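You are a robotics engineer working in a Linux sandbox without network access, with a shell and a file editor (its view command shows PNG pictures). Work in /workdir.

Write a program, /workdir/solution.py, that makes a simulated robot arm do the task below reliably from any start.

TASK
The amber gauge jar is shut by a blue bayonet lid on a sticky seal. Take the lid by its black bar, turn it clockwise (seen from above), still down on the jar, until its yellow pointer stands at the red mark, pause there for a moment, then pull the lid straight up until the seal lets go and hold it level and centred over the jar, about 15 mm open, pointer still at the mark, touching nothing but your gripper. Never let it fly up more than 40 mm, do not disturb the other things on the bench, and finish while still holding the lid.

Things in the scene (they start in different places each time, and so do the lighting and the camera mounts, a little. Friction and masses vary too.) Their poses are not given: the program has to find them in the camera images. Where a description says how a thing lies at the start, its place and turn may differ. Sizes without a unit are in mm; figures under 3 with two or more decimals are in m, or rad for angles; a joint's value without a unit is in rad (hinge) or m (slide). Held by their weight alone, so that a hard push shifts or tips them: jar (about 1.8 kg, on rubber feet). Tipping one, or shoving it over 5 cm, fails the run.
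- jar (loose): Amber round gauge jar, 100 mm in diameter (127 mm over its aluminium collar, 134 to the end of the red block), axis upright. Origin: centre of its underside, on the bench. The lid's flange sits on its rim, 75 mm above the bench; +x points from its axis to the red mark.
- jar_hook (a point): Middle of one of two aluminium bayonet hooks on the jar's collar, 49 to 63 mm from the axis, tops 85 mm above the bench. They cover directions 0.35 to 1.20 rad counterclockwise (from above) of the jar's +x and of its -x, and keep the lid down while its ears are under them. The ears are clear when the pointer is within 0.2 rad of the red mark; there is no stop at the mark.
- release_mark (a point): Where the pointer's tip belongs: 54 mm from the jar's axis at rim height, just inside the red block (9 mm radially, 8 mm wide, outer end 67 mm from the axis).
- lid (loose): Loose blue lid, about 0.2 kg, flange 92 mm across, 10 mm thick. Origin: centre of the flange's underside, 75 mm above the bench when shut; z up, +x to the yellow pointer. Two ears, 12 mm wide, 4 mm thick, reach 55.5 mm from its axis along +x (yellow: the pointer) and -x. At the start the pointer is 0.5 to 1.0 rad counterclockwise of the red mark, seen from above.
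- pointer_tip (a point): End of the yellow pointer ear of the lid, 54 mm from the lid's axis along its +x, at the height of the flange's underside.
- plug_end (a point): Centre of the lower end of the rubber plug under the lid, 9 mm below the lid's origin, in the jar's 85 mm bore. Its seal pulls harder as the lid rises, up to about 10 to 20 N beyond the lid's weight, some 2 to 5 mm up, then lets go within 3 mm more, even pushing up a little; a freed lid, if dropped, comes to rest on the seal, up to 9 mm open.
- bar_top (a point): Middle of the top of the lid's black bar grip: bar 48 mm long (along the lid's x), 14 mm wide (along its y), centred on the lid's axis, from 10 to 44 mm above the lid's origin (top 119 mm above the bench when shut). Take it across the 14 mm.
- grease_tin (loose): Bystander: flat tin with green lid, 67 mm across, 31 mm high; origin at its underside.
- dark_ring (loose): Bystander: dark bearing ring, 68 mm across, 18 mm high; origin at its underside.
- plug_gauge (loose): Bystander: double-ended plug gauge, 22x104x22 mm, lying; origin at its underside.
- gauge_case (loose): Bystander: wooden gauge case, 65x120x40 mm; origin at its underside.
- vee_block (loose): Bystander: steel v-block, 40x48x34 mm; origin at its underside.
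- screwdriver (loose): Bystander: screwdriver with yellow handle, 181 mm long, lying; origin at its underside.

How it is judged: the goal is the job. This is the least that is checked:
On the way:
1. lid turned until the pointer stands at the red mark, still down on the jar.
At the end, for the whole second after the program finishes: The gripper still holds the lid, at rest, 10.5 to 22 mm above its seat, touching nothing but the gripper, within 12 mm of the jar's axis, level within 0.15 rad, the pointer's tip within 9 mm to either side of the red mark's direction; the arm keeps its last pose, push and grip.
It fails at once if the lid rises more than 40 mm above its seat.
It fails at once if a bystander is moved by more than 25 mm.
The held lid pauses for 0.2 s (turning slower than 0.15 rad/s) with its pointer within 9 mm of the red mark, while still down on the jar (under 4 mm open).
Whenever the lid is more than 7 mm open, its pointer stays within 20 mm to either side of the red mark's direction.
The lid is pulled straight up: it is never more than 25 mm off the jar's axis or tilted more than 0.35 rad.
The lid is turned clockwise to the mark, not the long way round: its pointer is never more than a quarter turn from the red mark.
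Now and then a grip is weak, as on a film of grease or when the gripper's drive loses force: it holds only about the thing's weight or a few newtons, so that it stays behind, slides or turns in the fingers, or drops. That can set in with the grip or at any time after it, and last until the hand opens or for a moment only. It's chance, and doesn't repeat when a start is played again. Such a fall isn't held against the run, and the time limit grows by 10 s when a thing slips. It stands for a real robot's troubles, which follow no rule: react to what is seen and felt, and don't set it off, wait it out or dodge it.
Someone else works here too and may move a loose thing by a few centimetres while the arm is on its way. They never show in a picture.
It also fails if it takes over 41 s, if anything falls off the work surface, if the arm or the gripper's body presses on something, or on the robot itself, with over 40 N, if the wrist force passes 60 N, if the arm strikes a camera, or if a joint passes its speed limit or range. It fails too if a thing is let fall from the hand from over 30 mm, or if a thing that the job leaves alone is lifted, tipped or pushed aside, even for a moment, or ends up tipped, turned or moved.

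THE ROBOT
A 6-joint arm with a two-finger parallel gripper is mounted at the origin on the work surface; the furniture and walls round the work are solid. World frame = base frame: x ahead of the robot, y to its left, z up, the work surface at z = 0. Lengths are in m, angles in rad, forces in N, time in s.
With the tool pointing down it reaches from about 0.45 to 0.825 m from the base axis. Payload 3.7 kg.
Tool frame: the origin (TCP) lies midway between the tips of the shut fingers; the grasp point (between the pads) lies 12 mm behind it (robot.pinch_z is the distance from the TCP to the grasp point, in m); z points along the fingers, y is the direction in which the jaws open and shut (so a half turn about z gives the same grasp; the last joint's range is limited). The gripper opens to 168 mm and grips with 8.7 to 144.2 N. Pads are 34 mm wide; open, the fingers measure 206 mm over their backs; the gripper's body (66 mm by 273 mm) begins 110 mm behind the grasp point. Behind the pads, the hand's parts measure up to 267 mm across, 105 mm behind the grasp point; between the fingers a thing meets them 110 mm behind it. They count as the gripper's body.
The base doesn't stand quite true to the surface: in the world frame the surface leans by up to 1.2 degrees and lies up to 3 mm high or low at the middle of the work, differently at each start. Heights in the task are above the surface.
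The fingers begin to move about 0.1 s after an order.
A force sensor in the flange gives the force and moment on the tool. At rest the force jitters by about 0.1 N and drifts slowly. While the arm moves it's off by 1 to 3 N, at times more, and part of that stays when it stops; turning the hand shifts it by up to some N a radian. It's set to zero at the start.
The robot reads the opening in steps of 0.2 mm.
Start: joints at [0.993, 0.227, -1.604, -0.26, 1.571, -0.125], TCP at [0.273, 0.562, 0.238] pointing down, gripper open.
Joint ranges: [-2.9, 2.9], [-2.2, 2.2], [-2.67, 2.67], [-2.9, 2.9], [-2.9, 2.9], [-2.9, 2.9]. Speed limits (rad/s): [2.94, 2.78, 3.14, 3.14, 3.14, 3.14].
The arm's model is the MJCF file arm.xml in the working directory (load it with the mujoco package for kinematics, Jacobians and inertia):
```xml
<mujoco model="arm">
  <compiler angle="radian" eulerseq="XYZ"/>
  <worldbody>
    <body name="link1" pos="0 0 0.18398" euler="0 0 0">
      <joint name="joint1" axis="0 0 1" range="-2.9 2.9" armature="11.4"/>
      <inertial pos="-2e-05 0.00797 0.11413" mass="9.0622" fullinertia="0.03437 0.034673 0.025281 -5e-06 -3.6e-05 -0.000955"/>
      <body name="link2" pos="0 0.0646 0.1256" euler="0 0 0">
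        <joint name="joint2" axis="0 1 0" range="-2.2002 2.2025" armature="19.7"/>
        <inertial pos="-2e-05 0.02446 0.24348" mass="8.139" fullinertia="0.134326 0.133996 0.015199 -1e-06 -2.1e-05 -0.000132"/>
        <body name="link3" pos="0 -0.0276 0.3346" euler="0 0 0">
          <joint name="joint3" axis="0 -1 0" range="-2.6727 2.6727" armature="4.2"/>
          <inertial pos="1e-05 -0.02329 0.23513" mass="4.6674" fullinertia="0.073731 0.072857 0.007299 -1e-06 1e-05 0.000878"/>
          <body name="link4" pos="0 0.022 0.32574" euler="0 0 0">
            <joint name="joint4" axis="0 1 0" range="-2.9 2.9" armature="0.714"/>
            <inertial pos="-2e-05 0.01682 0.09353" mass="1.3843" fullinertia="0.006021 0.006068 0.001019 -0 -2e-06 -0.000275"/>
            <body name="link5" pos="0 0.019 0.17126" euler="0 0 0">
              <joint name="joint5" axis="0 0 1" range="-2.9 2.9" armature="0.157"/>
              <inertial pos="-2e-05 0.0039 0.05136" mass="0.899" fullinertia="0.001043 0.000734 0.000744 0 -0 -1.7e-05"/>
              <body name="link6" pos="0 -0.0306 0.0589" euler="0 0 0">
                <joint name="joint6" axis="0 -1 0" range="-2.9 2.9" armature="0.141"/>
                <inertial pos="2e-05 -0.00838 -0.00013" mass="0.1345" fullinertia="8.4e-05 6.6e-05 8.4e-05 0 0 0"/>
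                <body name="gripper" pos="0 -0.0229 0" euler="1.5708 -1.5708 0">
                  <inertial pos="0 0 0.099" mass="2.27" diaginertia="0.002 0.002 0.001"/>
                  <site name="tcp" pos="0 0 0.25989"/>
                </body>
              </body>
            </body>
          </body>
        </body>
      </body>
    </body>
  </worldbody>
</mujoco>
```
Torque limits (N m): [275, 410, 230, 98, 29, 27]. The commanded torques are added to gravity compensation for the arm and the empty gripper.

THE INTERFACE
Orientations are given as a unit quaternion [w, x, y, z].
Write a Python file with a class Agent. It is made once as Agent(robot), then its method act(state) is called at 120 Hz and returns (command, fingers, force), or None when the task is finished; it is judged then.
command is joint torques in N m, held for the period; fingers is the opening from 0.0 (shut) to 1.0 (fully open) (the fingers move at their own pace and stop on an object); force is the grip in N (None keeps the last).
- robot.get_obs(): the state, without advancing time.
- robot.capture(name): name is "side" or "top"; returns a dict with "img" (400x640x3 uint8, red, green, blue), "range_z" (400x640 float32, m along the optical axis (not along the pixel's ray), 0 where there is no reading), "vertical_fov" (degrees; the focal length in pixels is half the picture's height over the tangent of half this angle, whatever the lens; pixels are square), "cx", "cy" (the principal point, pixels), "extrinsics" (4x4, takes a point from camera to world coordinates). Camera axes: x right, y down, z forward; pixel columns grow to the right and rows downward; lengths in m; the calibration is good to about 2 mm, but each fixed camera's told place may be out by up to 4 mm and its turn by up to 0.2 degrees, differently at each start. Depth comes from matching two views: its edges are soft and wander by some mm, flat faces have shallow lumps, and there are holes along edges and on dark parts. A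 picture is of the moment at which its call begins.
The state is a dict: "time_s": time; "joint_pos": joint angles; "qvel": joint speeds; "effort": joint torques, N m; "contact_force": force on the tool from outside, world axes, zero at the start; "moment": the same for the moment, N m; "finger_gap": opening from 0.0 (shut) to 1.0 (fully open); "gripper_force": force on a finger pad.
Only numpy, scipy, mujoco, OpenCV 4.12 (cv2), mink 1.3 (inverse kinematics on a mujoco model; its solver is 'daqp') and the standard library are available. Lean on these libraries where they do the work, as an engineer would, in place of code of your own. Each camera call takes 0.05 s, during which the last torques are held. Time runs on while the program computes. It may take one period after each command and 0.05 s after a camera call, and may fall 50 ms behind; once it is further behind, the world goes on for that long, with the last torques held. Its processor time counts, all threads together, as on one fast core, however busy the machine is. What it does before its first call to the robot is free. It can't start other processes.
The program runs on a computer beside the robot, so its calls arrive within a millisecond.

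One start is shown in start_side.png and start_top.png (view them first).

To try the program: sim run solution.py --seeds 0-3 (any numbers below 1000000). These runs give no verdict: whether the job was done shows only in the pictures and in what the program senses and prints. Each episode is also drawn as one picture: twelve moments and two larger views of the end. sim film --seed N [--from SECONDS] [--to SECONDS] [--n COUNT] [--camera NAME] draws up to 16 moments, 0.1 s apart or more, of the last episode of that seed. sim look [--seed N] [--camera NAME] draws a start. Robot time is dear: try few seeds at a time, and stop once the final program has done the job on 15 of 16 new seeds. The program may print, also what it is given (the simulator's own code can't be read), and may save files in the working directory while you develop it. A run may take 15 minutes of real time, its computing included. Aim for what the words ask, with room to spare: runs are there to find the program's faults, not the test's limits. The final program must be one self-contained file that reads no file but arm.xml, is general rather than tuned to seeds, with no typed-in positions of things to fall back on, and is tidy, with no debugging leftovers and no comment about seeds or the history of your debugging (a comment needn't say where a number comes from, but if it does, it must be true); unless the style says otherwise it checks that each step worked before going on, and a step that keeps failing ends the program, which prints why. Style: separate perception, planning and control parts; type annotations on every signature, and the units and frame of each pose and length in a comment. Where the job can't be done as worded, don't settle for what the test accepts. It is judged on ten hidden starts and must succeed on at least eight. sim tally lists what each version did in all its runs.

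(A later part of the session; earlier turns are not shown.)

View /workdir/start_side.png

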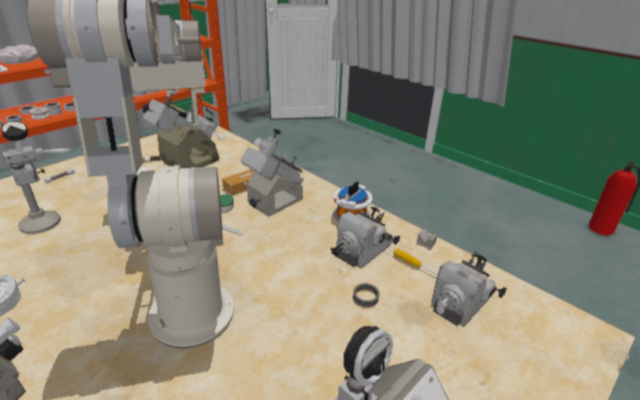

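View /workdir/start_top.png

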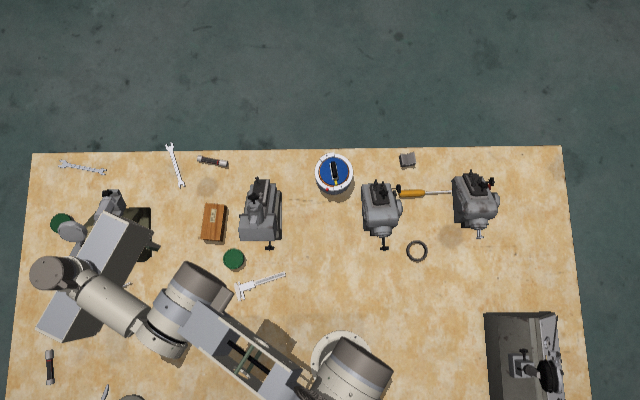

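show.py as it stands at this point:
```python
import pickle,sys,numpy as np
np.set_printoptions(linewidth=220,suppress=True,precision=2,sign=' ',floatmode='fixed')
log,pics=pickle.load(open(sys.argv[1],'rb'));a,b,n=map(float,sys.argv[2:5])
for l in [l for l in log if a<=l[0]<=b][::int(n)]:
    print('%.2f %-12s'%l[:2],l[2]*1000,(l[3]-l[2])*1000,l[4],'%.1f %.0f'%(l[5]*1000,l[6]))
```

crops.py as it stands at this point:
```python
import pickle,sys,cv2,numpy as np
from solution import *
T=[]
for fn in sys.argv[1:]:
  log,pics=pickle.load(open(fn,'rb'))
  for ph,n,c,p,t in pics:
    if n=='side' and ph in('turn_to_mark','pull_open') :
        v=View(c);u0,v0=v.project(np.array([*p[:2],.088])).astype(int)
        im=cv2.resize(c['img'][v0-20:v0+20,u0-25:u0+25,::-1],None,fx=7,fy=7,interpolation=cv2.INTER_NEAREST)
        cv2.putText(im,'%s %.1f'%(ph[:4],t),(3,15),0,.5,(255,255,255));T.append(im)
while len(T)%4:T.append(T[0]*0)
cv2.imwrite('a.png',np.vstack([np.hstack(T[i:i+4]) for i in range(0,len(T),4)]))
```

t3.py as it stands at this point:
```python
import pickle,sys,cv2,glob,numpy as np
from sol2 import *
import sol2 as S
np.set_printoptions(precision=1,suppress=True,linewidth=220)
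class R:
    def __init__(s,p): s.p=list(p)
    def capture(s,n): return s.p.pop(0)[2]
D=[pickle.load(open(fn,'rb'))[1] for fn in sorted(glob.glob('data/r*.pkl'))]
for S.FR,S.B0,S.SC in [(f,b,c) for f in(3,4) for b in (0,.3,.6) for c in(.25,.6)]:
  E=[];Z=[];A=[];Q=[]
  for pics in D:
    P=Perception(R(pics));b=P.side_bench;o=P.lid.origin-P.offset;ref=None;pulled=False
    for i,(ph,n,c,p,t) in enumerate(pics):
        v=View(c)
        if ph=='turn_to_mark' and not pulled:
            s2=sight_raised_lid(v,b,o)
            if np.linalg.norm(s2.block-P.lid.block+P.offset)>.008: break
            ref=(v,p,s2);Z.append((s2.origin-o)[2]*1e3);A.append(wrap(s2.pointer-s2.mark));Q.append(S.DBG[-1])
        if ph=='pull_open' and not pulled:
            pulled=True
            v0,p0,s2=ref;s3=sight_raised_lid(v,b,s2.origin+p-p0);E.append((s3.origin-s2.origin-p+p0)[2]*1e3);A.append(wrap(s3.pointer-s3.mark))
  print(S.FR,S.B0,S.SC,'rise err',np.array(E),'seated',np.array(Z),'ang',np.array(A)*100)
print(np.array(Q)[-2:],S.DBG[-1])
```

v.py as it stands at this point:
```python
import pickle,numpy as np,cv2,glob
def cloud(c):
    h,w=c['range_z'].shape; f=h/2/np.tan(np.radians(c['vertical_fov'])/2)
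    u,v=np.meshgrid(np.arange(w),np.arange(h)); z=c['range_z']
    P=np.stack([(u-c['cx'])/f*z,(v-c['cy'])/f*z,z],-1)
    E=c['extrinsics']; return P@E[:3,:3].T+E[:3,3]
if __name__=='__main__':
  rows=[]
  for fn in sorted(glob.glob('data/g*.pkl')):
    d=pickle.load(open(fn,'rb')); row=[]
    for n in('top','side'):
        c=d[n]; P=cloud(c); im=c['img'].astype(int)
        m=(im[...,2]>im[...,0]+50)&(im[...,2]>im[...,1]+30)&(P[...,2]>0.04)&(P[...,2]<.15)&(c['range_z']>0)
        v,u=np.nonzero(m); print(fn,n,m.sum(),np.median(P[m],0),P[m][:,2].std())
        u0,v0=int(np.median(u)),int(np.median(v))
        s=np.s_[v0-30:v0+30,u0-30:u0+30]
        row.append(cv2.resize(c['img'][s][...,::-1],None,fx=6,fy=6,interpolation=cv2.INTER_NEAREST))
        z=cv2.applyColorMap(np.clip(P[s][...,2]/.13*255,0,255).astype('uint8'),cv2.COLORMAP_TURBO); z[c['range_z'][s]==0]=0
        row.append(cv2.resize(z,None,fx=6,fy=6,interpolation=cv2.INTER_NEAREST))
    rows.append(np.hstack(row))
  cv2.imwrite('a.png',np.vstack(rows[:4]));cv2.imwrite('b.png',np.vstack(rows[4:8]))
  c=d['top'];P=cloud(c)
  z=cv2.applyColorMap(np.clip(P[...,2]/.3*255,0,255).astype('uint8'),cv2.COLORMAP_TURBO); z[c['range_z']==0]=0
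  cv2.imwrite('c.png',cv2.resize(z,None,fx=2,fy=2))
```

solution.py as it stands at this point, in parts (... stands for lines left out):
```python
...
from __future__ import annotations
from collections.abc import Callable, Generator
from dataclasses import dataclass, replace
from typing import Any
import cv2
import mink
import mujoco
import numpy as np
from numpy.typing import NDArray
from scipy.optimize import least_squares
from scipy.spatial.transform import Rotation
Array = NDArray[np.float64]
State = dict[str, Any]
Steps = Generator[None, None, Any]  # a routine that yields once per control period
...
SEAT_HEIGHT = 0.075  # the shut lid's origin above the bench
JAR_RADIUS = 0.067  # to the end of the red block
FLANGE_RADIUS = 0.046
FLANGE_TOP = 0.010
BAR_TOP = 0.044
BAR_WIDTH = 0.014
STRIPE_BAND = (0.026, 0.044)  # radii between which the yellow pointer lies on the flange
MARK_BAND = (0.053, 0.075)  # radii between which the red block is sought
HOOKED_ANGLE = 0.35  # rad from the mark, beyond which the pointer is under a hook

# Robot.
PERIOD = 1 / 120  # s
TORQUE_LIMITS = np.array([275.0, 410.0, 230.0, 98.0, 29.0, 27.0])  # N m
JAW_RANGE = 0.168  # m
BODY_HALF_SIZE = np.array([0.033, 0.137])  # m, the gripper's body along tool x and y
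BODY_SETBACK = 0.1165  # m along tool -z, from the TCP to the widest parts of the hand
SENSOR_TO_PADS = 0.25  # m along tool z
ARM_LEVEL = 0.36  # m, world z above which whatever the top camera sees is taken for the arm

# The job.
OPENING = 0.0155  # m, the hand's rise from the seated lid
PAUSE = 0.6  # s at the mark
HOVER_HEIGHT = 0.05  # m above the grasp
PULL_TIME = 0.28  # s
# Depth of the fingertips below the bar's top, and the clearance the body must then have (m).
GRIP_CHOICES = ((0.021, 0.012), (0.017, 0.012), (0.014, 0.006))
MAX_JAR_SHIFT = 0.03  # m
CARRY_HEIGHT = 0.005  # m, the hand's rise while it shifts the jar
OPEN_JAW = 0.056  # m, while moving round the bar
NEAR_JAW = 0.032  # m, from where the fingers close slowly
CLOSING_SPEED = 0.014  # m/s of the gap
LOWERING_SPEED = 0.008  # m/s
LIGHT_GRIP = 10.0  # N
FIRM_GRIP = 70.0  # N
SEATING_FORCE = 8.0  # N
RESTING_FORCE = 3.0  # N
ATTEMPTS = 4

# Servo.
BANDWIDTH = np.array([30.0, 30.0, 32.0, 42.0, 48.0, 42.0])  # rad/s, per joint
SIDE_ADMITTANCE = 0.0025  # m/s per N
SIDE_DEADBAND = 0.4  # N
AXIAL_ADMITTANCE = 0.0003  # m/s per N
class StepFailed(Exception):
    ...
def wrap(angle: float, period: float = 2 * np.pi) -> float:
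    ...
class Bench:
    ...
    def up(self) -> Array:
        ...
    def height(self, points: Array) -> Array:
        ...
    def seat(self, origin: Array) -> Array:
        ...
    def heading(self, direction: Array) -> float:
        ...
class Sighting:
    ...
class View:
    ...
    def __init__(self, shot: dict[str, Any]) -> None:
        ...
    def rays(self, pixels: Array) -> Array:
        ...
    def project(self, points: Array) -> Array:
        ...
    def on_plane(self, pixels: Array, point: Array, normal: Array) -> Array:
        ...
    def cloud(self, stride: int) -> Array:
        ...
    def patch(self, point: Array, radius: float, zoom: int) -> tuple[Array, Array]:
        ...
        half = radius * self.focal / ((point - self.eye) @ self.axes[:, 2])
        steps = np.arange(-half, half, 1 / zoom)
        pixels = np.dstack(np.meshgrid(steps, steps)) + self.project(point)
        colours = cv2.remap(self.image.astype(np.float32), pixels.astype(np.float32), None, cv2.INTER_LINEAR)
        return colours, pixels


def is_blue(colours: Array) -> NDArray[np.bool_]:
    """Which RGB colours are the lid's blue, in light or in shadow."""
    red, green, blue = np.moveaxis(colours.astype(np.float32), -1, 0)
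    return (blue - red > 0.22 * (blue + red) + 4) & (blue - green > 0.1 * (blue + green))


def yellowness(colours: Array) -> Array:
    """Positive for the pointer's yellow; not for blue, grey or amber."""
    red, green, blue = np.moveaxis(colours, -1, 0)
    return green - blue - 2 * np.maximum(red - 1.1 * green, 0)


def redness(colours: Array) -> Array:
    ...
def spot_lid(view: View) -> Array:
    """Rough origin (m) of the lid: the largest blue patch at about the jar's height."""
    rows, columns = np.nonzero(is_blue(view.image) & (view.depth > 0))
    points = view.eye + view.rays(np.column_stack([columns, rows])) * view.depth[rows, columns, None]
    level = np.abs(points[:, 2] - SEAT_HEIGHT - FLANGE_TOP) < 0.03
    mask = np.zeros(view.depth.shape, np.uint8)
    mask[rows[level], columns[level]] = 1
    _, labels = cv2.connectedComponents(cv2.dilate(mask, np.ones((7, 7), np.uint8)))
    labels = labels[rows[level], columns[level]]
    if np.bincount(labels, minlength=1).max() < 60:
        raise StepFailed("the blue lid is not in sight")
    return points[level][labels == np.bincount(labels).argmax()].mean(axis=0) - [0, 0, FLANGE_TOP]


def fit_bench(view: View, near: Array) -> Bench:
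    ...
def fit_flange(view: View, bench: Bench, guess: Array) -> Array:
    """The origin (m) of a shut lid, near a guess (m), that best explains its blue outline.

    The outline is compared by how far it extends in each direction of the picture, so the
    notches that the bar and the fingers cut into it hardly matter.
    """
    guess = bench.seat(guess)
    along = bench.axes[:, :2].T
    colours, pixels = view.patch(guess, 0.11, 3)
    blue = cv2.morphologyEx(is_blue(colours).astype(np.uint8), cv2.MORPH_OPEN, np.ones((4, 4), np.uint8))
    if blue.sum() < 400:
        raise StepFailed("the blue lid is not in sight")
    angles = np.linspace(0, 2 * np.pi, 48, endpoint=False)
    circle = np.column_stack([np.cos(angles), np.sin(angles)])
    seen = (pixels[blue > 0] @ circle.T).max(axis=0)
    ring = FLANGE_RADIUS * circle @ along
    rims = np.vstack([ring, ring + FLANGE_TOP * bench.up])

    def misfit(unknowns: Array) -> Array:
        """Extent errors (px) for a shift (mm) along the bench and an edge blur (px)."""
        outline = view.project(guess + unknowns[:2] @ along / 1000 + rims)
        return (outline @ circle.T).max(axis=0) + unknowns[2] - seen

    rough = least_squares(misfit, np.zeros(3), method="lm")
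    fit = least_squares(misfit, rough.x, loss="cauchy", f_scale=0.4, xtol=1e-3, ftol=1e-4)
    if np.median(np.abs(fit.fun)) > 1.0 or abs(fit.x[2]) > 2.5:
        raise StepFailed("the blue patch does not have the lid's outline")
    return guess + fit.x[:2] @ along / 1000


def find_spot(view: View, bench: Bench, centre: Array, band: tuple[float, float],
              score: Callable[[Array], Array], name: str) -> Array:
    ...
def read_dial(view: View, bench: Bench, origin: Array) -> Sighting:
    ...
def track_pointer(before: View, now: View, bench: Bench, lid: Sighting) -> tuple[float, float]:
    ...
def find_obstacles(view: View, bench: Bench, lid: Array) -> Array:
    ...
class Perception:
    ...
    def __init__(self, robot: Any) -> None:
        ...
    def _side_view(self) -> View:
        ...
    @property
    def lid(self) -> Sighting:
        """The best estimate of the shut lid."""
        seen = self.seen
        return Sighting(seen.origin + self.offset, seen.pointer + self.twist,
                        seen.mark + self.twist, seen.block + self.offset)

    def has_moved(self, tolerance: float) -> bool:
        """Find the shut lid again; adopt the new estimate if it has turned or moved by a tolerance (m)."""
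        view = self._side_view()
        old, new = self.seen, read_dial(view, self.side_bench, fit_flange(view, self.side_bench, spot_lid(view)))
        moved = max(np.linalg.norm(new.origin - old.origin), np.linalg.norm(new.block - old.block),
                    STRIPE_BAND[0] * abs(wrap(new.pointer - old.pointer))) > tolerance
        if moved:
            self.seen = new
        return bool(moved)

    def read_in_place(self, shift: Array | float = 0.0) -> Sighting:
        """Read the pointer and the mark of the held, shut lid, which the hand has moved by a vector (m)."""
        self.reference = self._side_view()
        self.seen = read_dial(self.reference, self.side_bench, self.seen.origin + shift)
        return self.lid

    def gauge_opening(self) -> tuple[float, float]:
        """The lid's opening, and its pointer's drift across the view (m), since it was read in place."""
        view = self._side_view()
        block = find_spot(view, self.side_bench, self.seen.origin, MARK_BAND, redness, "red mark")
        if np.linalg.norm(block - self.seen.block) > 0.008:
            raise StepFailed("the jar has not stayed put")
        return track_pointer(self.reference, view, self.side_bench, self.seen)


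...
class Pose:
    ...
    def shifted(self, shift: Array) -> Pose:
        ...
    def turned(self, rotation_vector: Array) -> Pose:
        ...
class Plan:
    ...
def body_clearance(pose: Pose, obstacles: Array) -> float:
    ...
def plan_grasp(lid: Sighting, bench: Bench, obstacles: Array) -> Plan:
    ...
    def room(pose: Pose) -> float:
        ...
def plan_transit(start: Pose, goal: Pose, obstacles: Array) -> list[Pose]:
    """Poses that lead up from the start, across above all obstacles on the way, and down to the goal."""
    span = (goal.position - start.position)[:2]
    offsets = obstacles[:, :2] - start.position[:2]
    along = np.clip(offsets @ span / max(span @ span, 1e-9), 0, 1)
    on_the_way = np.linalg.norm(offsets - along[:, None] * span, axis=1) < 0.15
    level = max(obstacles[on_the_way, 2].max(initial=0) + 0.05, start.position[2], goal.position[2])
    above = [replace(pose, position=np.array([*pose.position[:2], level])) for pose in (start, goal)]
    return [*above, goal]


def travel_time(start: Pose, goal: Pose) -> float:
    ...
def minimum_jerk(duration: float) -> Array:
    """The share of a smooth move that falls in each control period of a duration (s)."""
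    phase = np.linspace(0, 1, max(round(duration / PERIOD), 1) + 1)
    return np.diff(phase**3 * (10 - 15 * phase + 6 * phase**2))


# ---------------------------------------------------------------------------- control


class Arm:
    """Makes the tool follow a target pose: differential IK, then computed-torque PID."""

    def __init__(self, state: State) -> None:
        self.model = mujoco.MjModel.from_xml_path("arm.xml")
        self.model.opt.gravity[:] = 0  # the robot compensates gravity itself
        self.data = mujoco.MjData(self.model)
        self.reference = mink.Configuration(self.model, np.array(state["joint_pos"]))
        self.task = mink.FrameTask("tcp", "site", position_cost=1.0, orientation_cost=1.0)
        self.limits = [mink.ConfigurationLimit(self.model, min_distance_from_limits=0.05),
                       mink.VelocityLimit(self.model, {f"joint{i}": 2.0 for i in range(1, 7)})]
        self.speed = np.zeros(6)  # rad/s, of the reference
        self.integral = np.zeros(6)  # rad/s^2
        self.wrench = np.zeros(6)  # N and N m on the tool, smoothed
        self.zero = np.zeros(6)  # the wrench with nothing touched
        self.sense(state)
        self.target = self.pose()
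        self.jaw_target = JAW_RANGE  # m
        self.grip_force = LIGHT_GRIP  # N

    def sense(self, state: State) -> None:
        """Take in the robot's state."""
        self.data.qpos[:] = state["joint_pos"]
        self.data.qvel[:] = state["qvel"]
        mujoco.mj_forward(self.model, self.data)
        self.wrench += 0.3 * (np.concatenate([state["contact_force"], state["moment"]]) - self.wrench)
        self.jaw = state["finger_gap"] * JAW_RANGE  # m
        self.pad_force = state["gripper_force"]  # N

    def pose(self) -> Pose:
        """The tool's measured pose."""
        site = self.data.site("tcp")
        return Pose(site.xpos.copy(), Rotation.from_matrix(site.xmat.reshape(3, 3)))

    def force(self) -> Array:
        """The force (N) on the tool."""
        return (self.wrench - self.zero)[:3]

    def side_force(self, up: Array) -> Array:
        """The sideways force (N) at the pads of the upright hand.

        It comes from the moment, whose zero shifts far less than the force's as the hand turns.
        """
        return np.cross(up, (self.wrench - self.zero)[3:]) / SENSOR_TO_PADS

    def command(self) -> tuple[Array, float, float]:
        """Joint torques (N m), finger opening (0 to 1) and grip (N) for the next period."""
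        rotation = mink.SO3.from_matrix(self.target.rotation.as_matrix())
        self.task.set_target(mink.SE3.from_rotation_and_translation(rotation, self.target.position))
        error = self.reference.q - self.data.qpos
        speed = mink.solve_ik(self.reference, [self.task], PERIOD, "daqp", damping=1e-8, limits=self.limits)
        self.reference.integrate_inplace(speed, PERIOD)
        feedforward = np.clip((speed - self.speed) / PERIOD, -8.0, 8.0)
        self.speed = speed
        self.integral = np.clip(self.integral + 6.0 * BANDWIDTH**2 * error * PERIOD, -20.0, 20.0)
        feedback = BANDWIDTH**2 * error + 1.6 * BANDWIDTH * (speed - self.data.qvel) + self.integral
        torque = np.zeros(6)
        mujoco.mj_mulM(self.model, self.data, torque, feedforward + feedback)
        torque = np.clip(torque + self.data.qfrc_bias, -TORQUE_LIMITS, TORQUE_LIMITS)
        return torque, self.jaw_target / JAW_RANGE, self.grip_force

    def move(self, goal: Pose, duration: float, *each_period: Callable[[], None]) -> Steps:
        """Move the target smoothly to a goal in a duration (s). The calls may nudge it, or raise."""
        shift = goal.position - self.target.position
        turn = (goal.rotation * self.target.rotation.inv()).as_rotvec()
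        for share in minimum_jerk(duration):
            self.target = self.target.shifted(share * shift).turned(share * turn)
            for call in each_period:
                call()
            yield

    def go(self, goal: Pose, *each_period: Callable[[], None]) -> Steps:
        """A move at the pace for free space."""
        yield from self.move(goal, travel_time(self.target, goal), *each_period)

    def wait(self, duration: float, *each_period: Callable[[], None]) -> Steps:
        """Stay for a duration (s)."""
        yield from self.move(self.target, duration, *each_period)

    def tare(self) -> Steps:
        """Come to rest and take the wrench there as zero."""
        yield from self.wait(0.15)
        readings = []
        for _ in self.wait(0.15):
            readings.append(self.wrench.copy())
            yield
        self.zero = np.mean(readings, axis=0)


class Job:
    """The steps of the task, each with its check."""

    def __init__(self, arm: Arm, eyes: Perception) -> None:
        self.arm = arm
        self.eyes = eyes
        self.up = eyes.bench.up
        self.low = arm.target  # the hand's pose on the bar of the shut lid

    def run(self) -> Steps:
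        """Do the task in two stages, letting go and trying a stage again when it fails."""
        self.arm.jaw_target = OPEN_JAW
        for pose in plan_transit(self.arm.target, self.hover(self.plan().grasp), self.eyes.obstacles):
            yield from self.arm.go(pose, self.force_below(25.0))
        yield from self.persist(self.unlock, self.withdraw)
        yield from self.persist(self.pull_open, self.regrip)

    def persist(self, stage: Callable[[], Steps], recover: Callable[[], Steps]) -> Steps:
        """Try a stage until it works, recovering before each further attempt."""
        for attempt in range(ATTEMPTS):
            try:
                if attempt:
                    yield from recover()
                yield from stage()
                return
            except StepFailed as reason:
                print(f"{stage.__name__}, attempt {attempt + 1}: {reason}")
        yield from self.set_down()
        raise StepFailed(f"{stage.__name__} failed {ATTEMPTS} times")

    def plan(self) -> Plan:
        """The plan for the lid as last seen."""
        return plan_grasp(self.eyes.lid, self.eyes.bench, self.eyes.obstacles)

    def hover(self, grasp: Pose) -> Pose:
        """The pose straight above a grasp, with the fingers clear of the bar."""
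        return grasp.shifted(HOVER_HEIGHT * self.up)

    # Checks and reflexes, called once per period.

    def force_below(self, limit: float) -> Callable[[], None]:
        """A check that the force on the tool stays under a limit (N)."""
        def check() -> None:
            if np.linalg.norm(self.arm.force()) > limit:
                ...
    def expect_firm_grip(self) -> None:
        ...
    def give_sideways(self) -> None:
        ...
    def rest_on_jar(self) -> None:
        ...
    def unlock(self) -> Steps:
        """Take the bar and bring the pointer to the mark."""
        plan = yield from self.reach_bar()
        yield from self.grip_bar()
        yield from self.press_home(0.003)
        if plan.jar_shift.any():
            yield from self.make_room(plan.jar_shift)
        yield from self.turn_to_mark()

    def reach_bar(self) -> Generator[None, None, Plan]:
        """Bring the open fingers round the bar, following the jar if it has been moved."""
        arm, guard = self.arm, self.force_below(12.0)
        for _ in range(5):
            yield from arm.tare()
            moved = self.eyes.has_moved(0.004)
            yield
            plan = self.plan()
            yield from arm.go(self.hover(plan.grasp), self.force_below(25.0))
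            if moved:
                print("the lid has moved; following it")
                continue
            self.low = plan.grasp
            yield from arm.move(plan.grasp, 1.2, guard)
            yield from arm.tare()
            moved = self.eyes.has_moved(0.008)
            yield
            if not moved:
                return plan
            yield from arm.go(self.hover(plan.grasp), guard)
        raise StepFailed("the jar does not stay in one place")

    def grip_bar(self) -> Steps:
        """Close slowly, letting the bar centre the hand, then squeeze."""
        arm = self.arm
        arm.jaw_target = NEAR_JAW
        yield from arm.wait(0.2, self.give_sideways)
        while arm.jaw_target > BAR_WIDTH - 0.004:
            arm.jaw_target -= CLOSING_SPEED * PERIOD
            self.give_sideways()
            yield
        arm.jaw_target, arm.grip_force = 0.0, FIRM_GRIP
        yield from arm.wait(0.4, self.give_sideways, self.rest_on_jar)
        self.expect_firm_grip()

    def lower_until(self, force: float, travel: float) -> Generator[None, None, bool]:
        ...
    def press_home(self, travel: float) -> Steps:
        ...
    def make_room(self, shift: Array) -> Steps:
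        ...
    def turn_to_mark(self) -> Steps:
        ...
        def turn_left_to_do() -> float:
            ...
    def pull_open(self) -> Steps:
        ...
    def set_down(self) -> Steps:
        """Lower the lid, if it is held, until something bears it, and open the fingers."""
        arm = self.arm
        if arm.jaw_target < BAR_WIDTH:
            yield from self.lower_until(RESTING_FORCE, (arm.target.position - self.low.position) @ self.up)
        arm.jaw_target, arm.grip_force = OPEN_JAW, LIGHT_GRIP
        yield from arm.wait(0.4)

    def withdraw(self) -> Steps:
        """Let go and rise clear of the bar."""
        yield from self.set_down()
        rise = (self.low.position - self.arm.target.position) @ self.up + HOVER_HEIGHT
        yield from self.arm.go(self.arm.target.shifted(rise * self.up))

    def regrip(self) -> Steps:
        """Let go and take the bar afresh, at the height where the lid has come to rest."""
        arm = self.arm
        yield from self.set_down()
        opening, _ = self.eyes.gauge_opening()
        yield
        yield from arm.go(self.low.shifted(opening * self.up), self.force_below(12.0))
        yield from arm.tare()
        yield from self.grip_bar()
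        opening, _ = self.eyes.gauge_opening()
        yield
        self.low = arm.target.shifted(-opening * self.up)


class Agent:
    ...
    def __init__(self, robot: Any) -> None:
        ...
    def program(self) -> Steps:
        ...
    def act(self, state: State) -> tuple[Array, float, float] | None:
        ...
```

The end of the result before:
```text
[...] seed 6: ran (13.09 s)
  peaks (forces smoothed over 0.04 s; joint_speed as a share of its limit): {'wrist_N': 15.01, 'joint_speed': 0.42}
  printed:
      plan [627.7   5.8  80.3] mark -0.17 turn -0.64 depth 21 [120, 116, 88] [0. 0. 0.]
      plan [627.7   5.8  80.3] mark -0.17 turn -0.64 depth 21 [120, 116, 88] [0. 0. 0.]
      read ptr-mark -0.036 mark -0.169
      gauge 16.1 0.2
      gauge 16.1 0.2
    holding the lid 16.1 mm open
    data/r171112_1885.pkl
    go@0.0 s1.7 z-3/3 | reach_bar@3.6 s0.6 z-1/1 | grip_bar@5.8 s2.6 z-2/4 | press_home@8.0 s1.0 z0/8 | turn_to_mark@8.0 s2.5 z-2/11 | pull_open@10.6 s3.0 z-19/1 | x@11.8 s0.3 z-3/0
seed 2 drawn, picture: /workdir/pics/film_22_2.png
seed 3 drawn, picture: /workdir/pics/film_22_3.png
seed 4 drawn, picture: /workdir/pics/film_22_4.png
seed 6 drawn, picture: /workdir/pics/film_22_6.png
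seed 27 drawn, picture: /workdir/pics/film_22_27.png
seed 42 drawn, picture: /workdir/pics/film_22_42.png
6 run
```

```bash
cd /workdir; sed -i "s/ph in('turn_to_mark','pull_open') :/ph in sys.argv[1].split(',') :/; s/sys.argv\[1:\]/sys.argv[2:]/" crops.py; python crops.py reach_bar data/r171197_1882.pkl data/r170549_1850.pkl data/r170578_1847.pkl data/r171112_1885.pkl data/r170805_1851.pkl; python show.py data/r170805_1851.pkl 8.1 8.6 3
```

View /workdir/a.png

```text
8.10 turn_to_mark [ 497.61   73.01   96.45] [-0.13  0.09 -0.03] [-0.18 -0.65  4.99  0.12  0.09  0.06] 13.7 70
8.12 turn_to_mark [ 497.58   73.01   96.45] [-0.11  0.09 -0.01] [-0.27 -0.87  4.99  0.12  0.08  0.06] 13.7 70
8.15 turn_to_mark [ 497.55   73.02   96.45] [-0.09  0.09 -0.00] [-0.29 -0.83  4.50  0.11  0.07  0.06] 13.7 70
8.18 turn_to_mark [ 497.52   73.02   96.47] [-0.06  0.10 -0.00] [-0.11 -0.86  4.03  0.11  0.06  0.05] 13.7 70
8.20 turn_to_mark [ 497.47   73.04   96.43] [-0.01  0.08  0.03] [-0.22 -1.19  3.25  0.09  0.04  0.04] 13.9 44
8.22 withdraw     [ 497.44   73.07   96.42] [ 0.02  0.05  0.04] [-0.31 -0.81  3.05  0.09  0.03  0.05] 13.9 33
8.25 withdraw     [ 497.37   73.05   96.37] [ 0.09  0.07  0.10] [-0.04 -0.69  1.63  0.04 -0.00 -0.00] 13.9 10
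8.28 withdraw     [ 497.35   73.05   96.35] [ 0.11  0.07  0.11] [ 0.21 -0.78  1.16 -0.00 -0.08 -0.00] 13.9 10
8.30 withdraw     [ 497.35   73.05   96.36] [ 0.11  0.07  0.10] [ 0.56 -0.83  1.07 -0.02 -0.12 -0.00] 13.9 10
8.32 withdraw     [ 497.34   73.08   96.35] [ 0.12  0.04  0.12] [ 0.39 -1.04  0.84 -0.05 -0.11 -0.01] 13.9 10
8.35 withdraw     [ 497.31   73.08   96.32] [ 0.15  0.04  0.15] [ 0.21 -0.74  0.31 -0.01 -0.03 -0.00] 15.2 0
8.38 withdraw     [ 497.32   73.08   96.34] [ 0.14  0.04  0.13] [-0.04 -0.72  0.17 -0.01 -0.01 -0.00] 17.4 0
8.40 withdraw     [ 497.32   73.08   96.34] [ 0.14  0.04  0.13] [-0.03 -0.83  0.24 -0.01  0.00 -0.00] 20.3 0
8.43 withdraw     [ 497.32   73.09   96.35] [ 0.14  0.03  0.12] [ 0.09 -0.90  0.21 -0.01  0.00 -0.01] 23.6 0
8.45 withdraw     [ 497.31   73.09   96.32] [ 0.15  0.03  0.14] [ 0.00 -0.67  0.09 -0.00  0.01 -0.01] 27.3 0
8.47 withdraw     [ 497.32   73.09   96.36] [ 0.14  0.03  0.11] [-0.13 -0.77  0.17 -0.01  0.01 -0.01] 31.0 0
8.50 withdraw     [ 497.33   73.10   96.36] [ 0.13  0.02  0.10] [-0.26 -0.70 -0.01 -0.01  0.01 -0.00] 34.6 0
8.53 withdraw     [ 497.33   73.09   96.37] [ 0.13  0.03  0.10] [-0.17 -0.72 -0.08 -0.01  0.01 -0.01] 38.5 0
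8.55 withdraw     [ 497.32   73.09   96.36] [ 0.14  0.03  0.10] [-0.20 -0.83  0.01 -0.01  0.01 -0.01] 42.4 0
8.57 withdraw     [ 497.33   73.10   96.37] [ 0.13  0.02  0.09] [-0.16 -0.70 -0.28 -0.01  0.01 -0.01] 46.1 0
8.60 withdraw     [ 497.34   73.08   96.38] [ 0.12  0.04  0.09] [-0.05 -0.57 -0.13 -0.01  0.00 -0.00] 50.0 0
```

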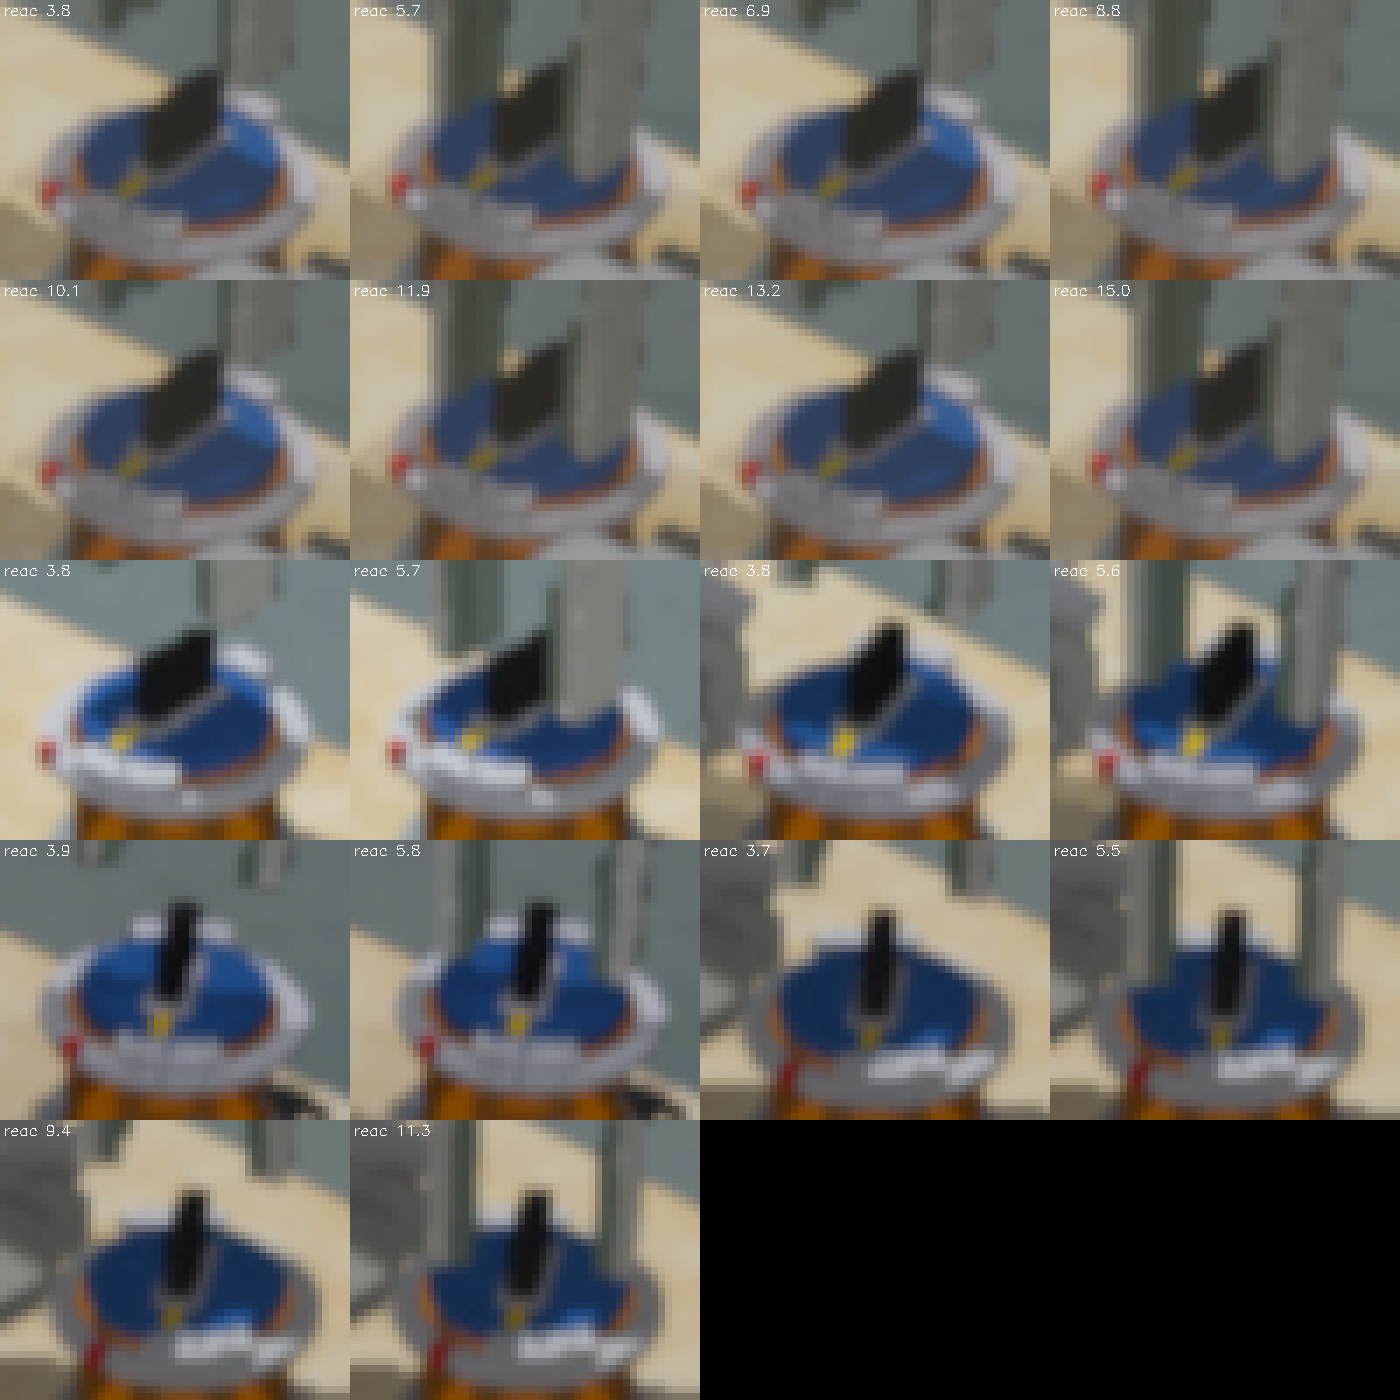

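```bash
cd /workdir; python - <<'E'
s=open('solution.py').read()
def rep(a,b):
    global s
    assert s.count(a)==1,a
    s=s.replace(a,b)
def cut(a,b,new):
    global s
    i=s.index(a);j=s.index(b,i) if b else len(s)
    s=s[:i]+new+s[j:]
cut('def is_blue','def yellowness','''def blueness(colours: Array) -> Array:
    """How blue RGB colours are, whether lit or in shadow: about zero for greys."""
    red, green, blue = np.moveaxis(colours.astype(np.float32), -1, 0)
    return (2 * blue - red - green) / (2 * blue + red + green + 20)


''')
rep("is_blue(view.image) & (view.depth > 0)","(blueness(view.image) > LEAST_BLUE) & (view.depth > 0)")
rep('''    blue = cv2.morphologyEx(is_blue(colours).astype(np.uint8), cv2.MORPH_OPEN, np.ones((4, 4), np.uint8))
    if blue.sum() < 400:
        raise StepFailed("the blue lid is not in sight")
''','''    tint = blueness(colours)
    core = cv2.erode((tint > LEAST_BLUE).astype(np.uint8), np.ones((5, 5), np.uint8))
    if core.sum() < 200:
        raise StepFailed("the blue lid is not in sight")
    blue = (tint > 0.45 * np.median(tint[core > 0])) & (cv2.dilate(core, np.ones((11, 11), np.uint8)) > 0)
''')
rep("pixels[blue > 0]","pixels[blue]")
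rep("notches that the bar and the fingers cut","notches that the bar and the pointer cut")
rep("HOOKED_ANGLE = 0.35","LEAST_BLUE = 0.12  # the blueness that tells the lid from the greys round it\nHOOKED_ANGLE = 0.35")
cut('    def has_moved','    def read_in_place','''    def _block_shift(self, view: View) -> float:
        """How far (m) the red block is from where it was last seen; infinite if it is gone from there."""
        try:
            block = find_spot(view, self.side_bench, self.seen.origin, MARK_BAND, redness, "red mark")
        except StepFailed:
            return np.inf
        return float(np.linalg.norm(block - self.seen.block))

    def expect_jar_in_place(self) -> None:
        """Check that the jar stands where it was last seen. The fingers may be round the bar."""
        if self._block_shift(self._side_view()) > 0.005:
            raise StepFailed("the jar has been moved")

    def relocate(self) -> None:
        """Find the shut lid again, wherever the jar stands now. The hand must be well above it."""
        view = self._side_view()
        origin = self.seen.origin
        if self._block_shift(view) > 0.003:
            origin = fit_flange(view, self.side_bench, spot_lid(view))
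        self.seen = read_dial(view, self.side_bench, origin)

''')
rep('''        block = find_spot(view, self.side_bench, self.seen.origin, MARK_BAND, redness, "red mark")
        if np.linalg.norm(block - self.seen.block) > 0.008:
''','''        if self._block_shift(view) > 0.008:
''')
cut('    def reach_bar','    def grip_bar','''    def reach_bar(self, grasp: Pose) -> Steps:
        """Bring the open fingers round the bar, seeing before and after that the jar is still there."""
        arm = self.arm
        self.low = grasp
        yield from arm.go(self.hover(grasp), self.force_below(25.0))
        yield from arm.tare()
        self.eyes.expect_jar_in_place()
        yield
        yield from arm.move(grasp, 1.2, self.force_below(10.0))
        yield from arm.tare()
        self.eyes.expect_jar_in_place()
        yield

''')
rep("        plan = yield from self.reach_bar()\n","        plan = self.plan()\n        yield from self.reach_bar(plan.grasp)\n")
rep('''        for pose in plan_transit(self.arm.target, self.hover(self.plan().grasp), self.eyes.obstacles):
''','''        for pose in plan_transit(self.arm.target, self.plan().grasp, self.eyes.obstacles):
''')
rep('''up from the start, across above all obstacles on the way, and down to the goal."""''','''up from the start and across to above the goal, over all obstacles on the way."""''')
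rep('''    above = [replace(pose, position=np.array([*pose.position[:2], level])) for pose in (start, goal)]
    return [*above, goal]
''','''    return [replace(pose, position=np.array([*pose.position[:2], level])) for pose in (start, goal)]
''')
cut('    def hover(','    # Checks and','')
rep("self.hover(grasp)","grasp.shifted(HOVER_HEIGHT * self.up)")
cut('    def withdraw','    def regrip','''    def withdraw(self) -> Steps:
        """Let go, rise out of the side camera's way and find the lid again."""
        arm = self.arm
        yield from self.set_down()
        rise = (self.low.position - arm.target.position) @ self.up + LOOK_HEIGHT
        yield from arm.go(arm.target.shifted(rise * self.up))
        yield from arm.wait(0.1)
        self.eyes.relocate()
        yield

''')
rep("HOVER_HEIGHT = 0.05  # m above the grasp\n","HOVER_HEIGHT = 0.05  # m above the grasp, for the last look before the descent\nLOOK_HEIGHT = 0.11  # m above the grasp, where the fingers hide nothing of the lid\n")
rep("ATTEMPTS = 4","ATTEMPTS = 4  # at each stage")
open('solution.py','w').write(s)
E
cat > t5.py <<'E'
import pickle,glob,numpy as np,time
from solution import *
np.set_printoptions(precision=1,suppress=True,linewidth=220)
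class R:
    def __init__(s,p): s.p=list(p)
    def capture(s,n): return s.p.pop(0)[2]
for fn in sorted(glob.glob('data/r*.pkl'))+sorted(glob.glob('data/g*.pkl')):
    d=pickle.load(open(fn,'rb'))
    pics=d[1] if fn[5]=='r' else [('i',n,d[n],0,0) for n in('top','side')]
    P=Perception(R(pics));v=View(pics[1][2]);c,_=v.patch(P.seen.origin,.05,1);b=blueness(c)
    t=View(pics[0][2]);tb=fit_bench(t,spot_lid(t));a=read_dial(t,tb,fit_flange(t,tb,spot_lid(t)))
    sh=[P._block_shift(View(p[2]))*1e3 for p in pics if p[0]=='reach_bar'][:2]
    hv=[(fit_flange(View(p[2]),P.side_bench,spot_lid(View(p[2])))-P.seen.origin)[:2]*1e3 for p in pics if p[0]=='reach_bar' and p[3][2]>.13][:1]
    print(fn[5:12],P.offset*2e3,'twist %.3f ptr %.3f blue %.2f'%(P.twist,wrap(a.pointer-P.seen.pointer),np.median(b[b>.12])),np.array(sh),*hv)
E
python t5.py
```

```text
r163719 [-10.2   2.6   7.5] twist -0.007 ptr 0.007 blue 0.34 [0.  0.1] [ 0.1 -1. ]
r164054 [-2.4 -2.4  3.3] twist -0.014 ptr -0.004 blue 0.25 [0.  0.1] [ 0.2 -0.7]
r166321 [-10.2   2.6   7.5] twist -0.007 ptr 0.007 blue 0.34 [0.1 0.1] [ 0.3 -0.8]
r166331 [-2.4 -2.4  3.3] twist -0.014 ptr -0.004 blue 0.25 [0.1 0.2] [ 0.1 -0.9]
r166427 [-2.6 -6.3 -0.2] twist -0.002 ptr -0.021 blue 0.37 [1.8 1.6] [0.3 0.5]
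r166718 [ 4.6  0.7 -4.3] twist 0.025 ptr 0.007 blue 0.36 [0.5 0.4] [-0.3  0.4]
r170549 [ 0.9 -5.1  0.1] twist 0.005 ptr 0.015 blue 0.34 [0. 0.] [0.  0.4]
r170578 [ 4.6  0.7 -4.3] twist 0.025 ptr 0.007 blue 0.36 [0.5 0.5] [-0.3  0.3]
r170667 [-2.6 -6.3 -0.2] twist -0.002 ptr -0.021 blue 0.37 [1.8 1.9] [0.3 0.5]
r170805 [-1.3 -2.1  4.2] twist 0.001 ptr -0.008 blue 0.36 [2.2 2. ] [-0.2 -0.5]
r171112 [-1.  -1.7  0.9] twist -0.018 ptr -0.014 blue 0.37 [0.9 0.9] [0.4 0.1]
r171197 [-2.7  1.2 -3.7] twist -0.004 ptr -0.013 blue 0.30 [0.6 0.4] [1.1 0.5]
g0.pkl [-10.2   2.6   7.5] twist -0.007 ptr 0.007 blue 0.34 []
g1.pkl [ 6.4 -0.3 -2.7] twist 0.010 ptr 0.020 blue 0.35 []
g2.pkl [ 0.9 -5.1  0.1] twist 0.005 ptr 0.015 blue 0.34 []
g3.pkl [-1.3 -2.1  4.2] twist 0.001 ptr -0.008 blue 0.36 []
g4.pkl [-1.  -2.9 -4.6] twist 0.019 ptr -0.001 blue 0.35 []
g5.pkl [-2.7  1.2 -3.7] twist -0.004 ptr -0.013 blue 0.30 []
g6.pkl [-1.  -1.7  0.9] twist -0.018 ptr -0.014 blue 0.37 []
g7.pkl [ 2.1 -4.3 -0.7] twist 0.010 ptr -0.010 blue 0.29 []
```

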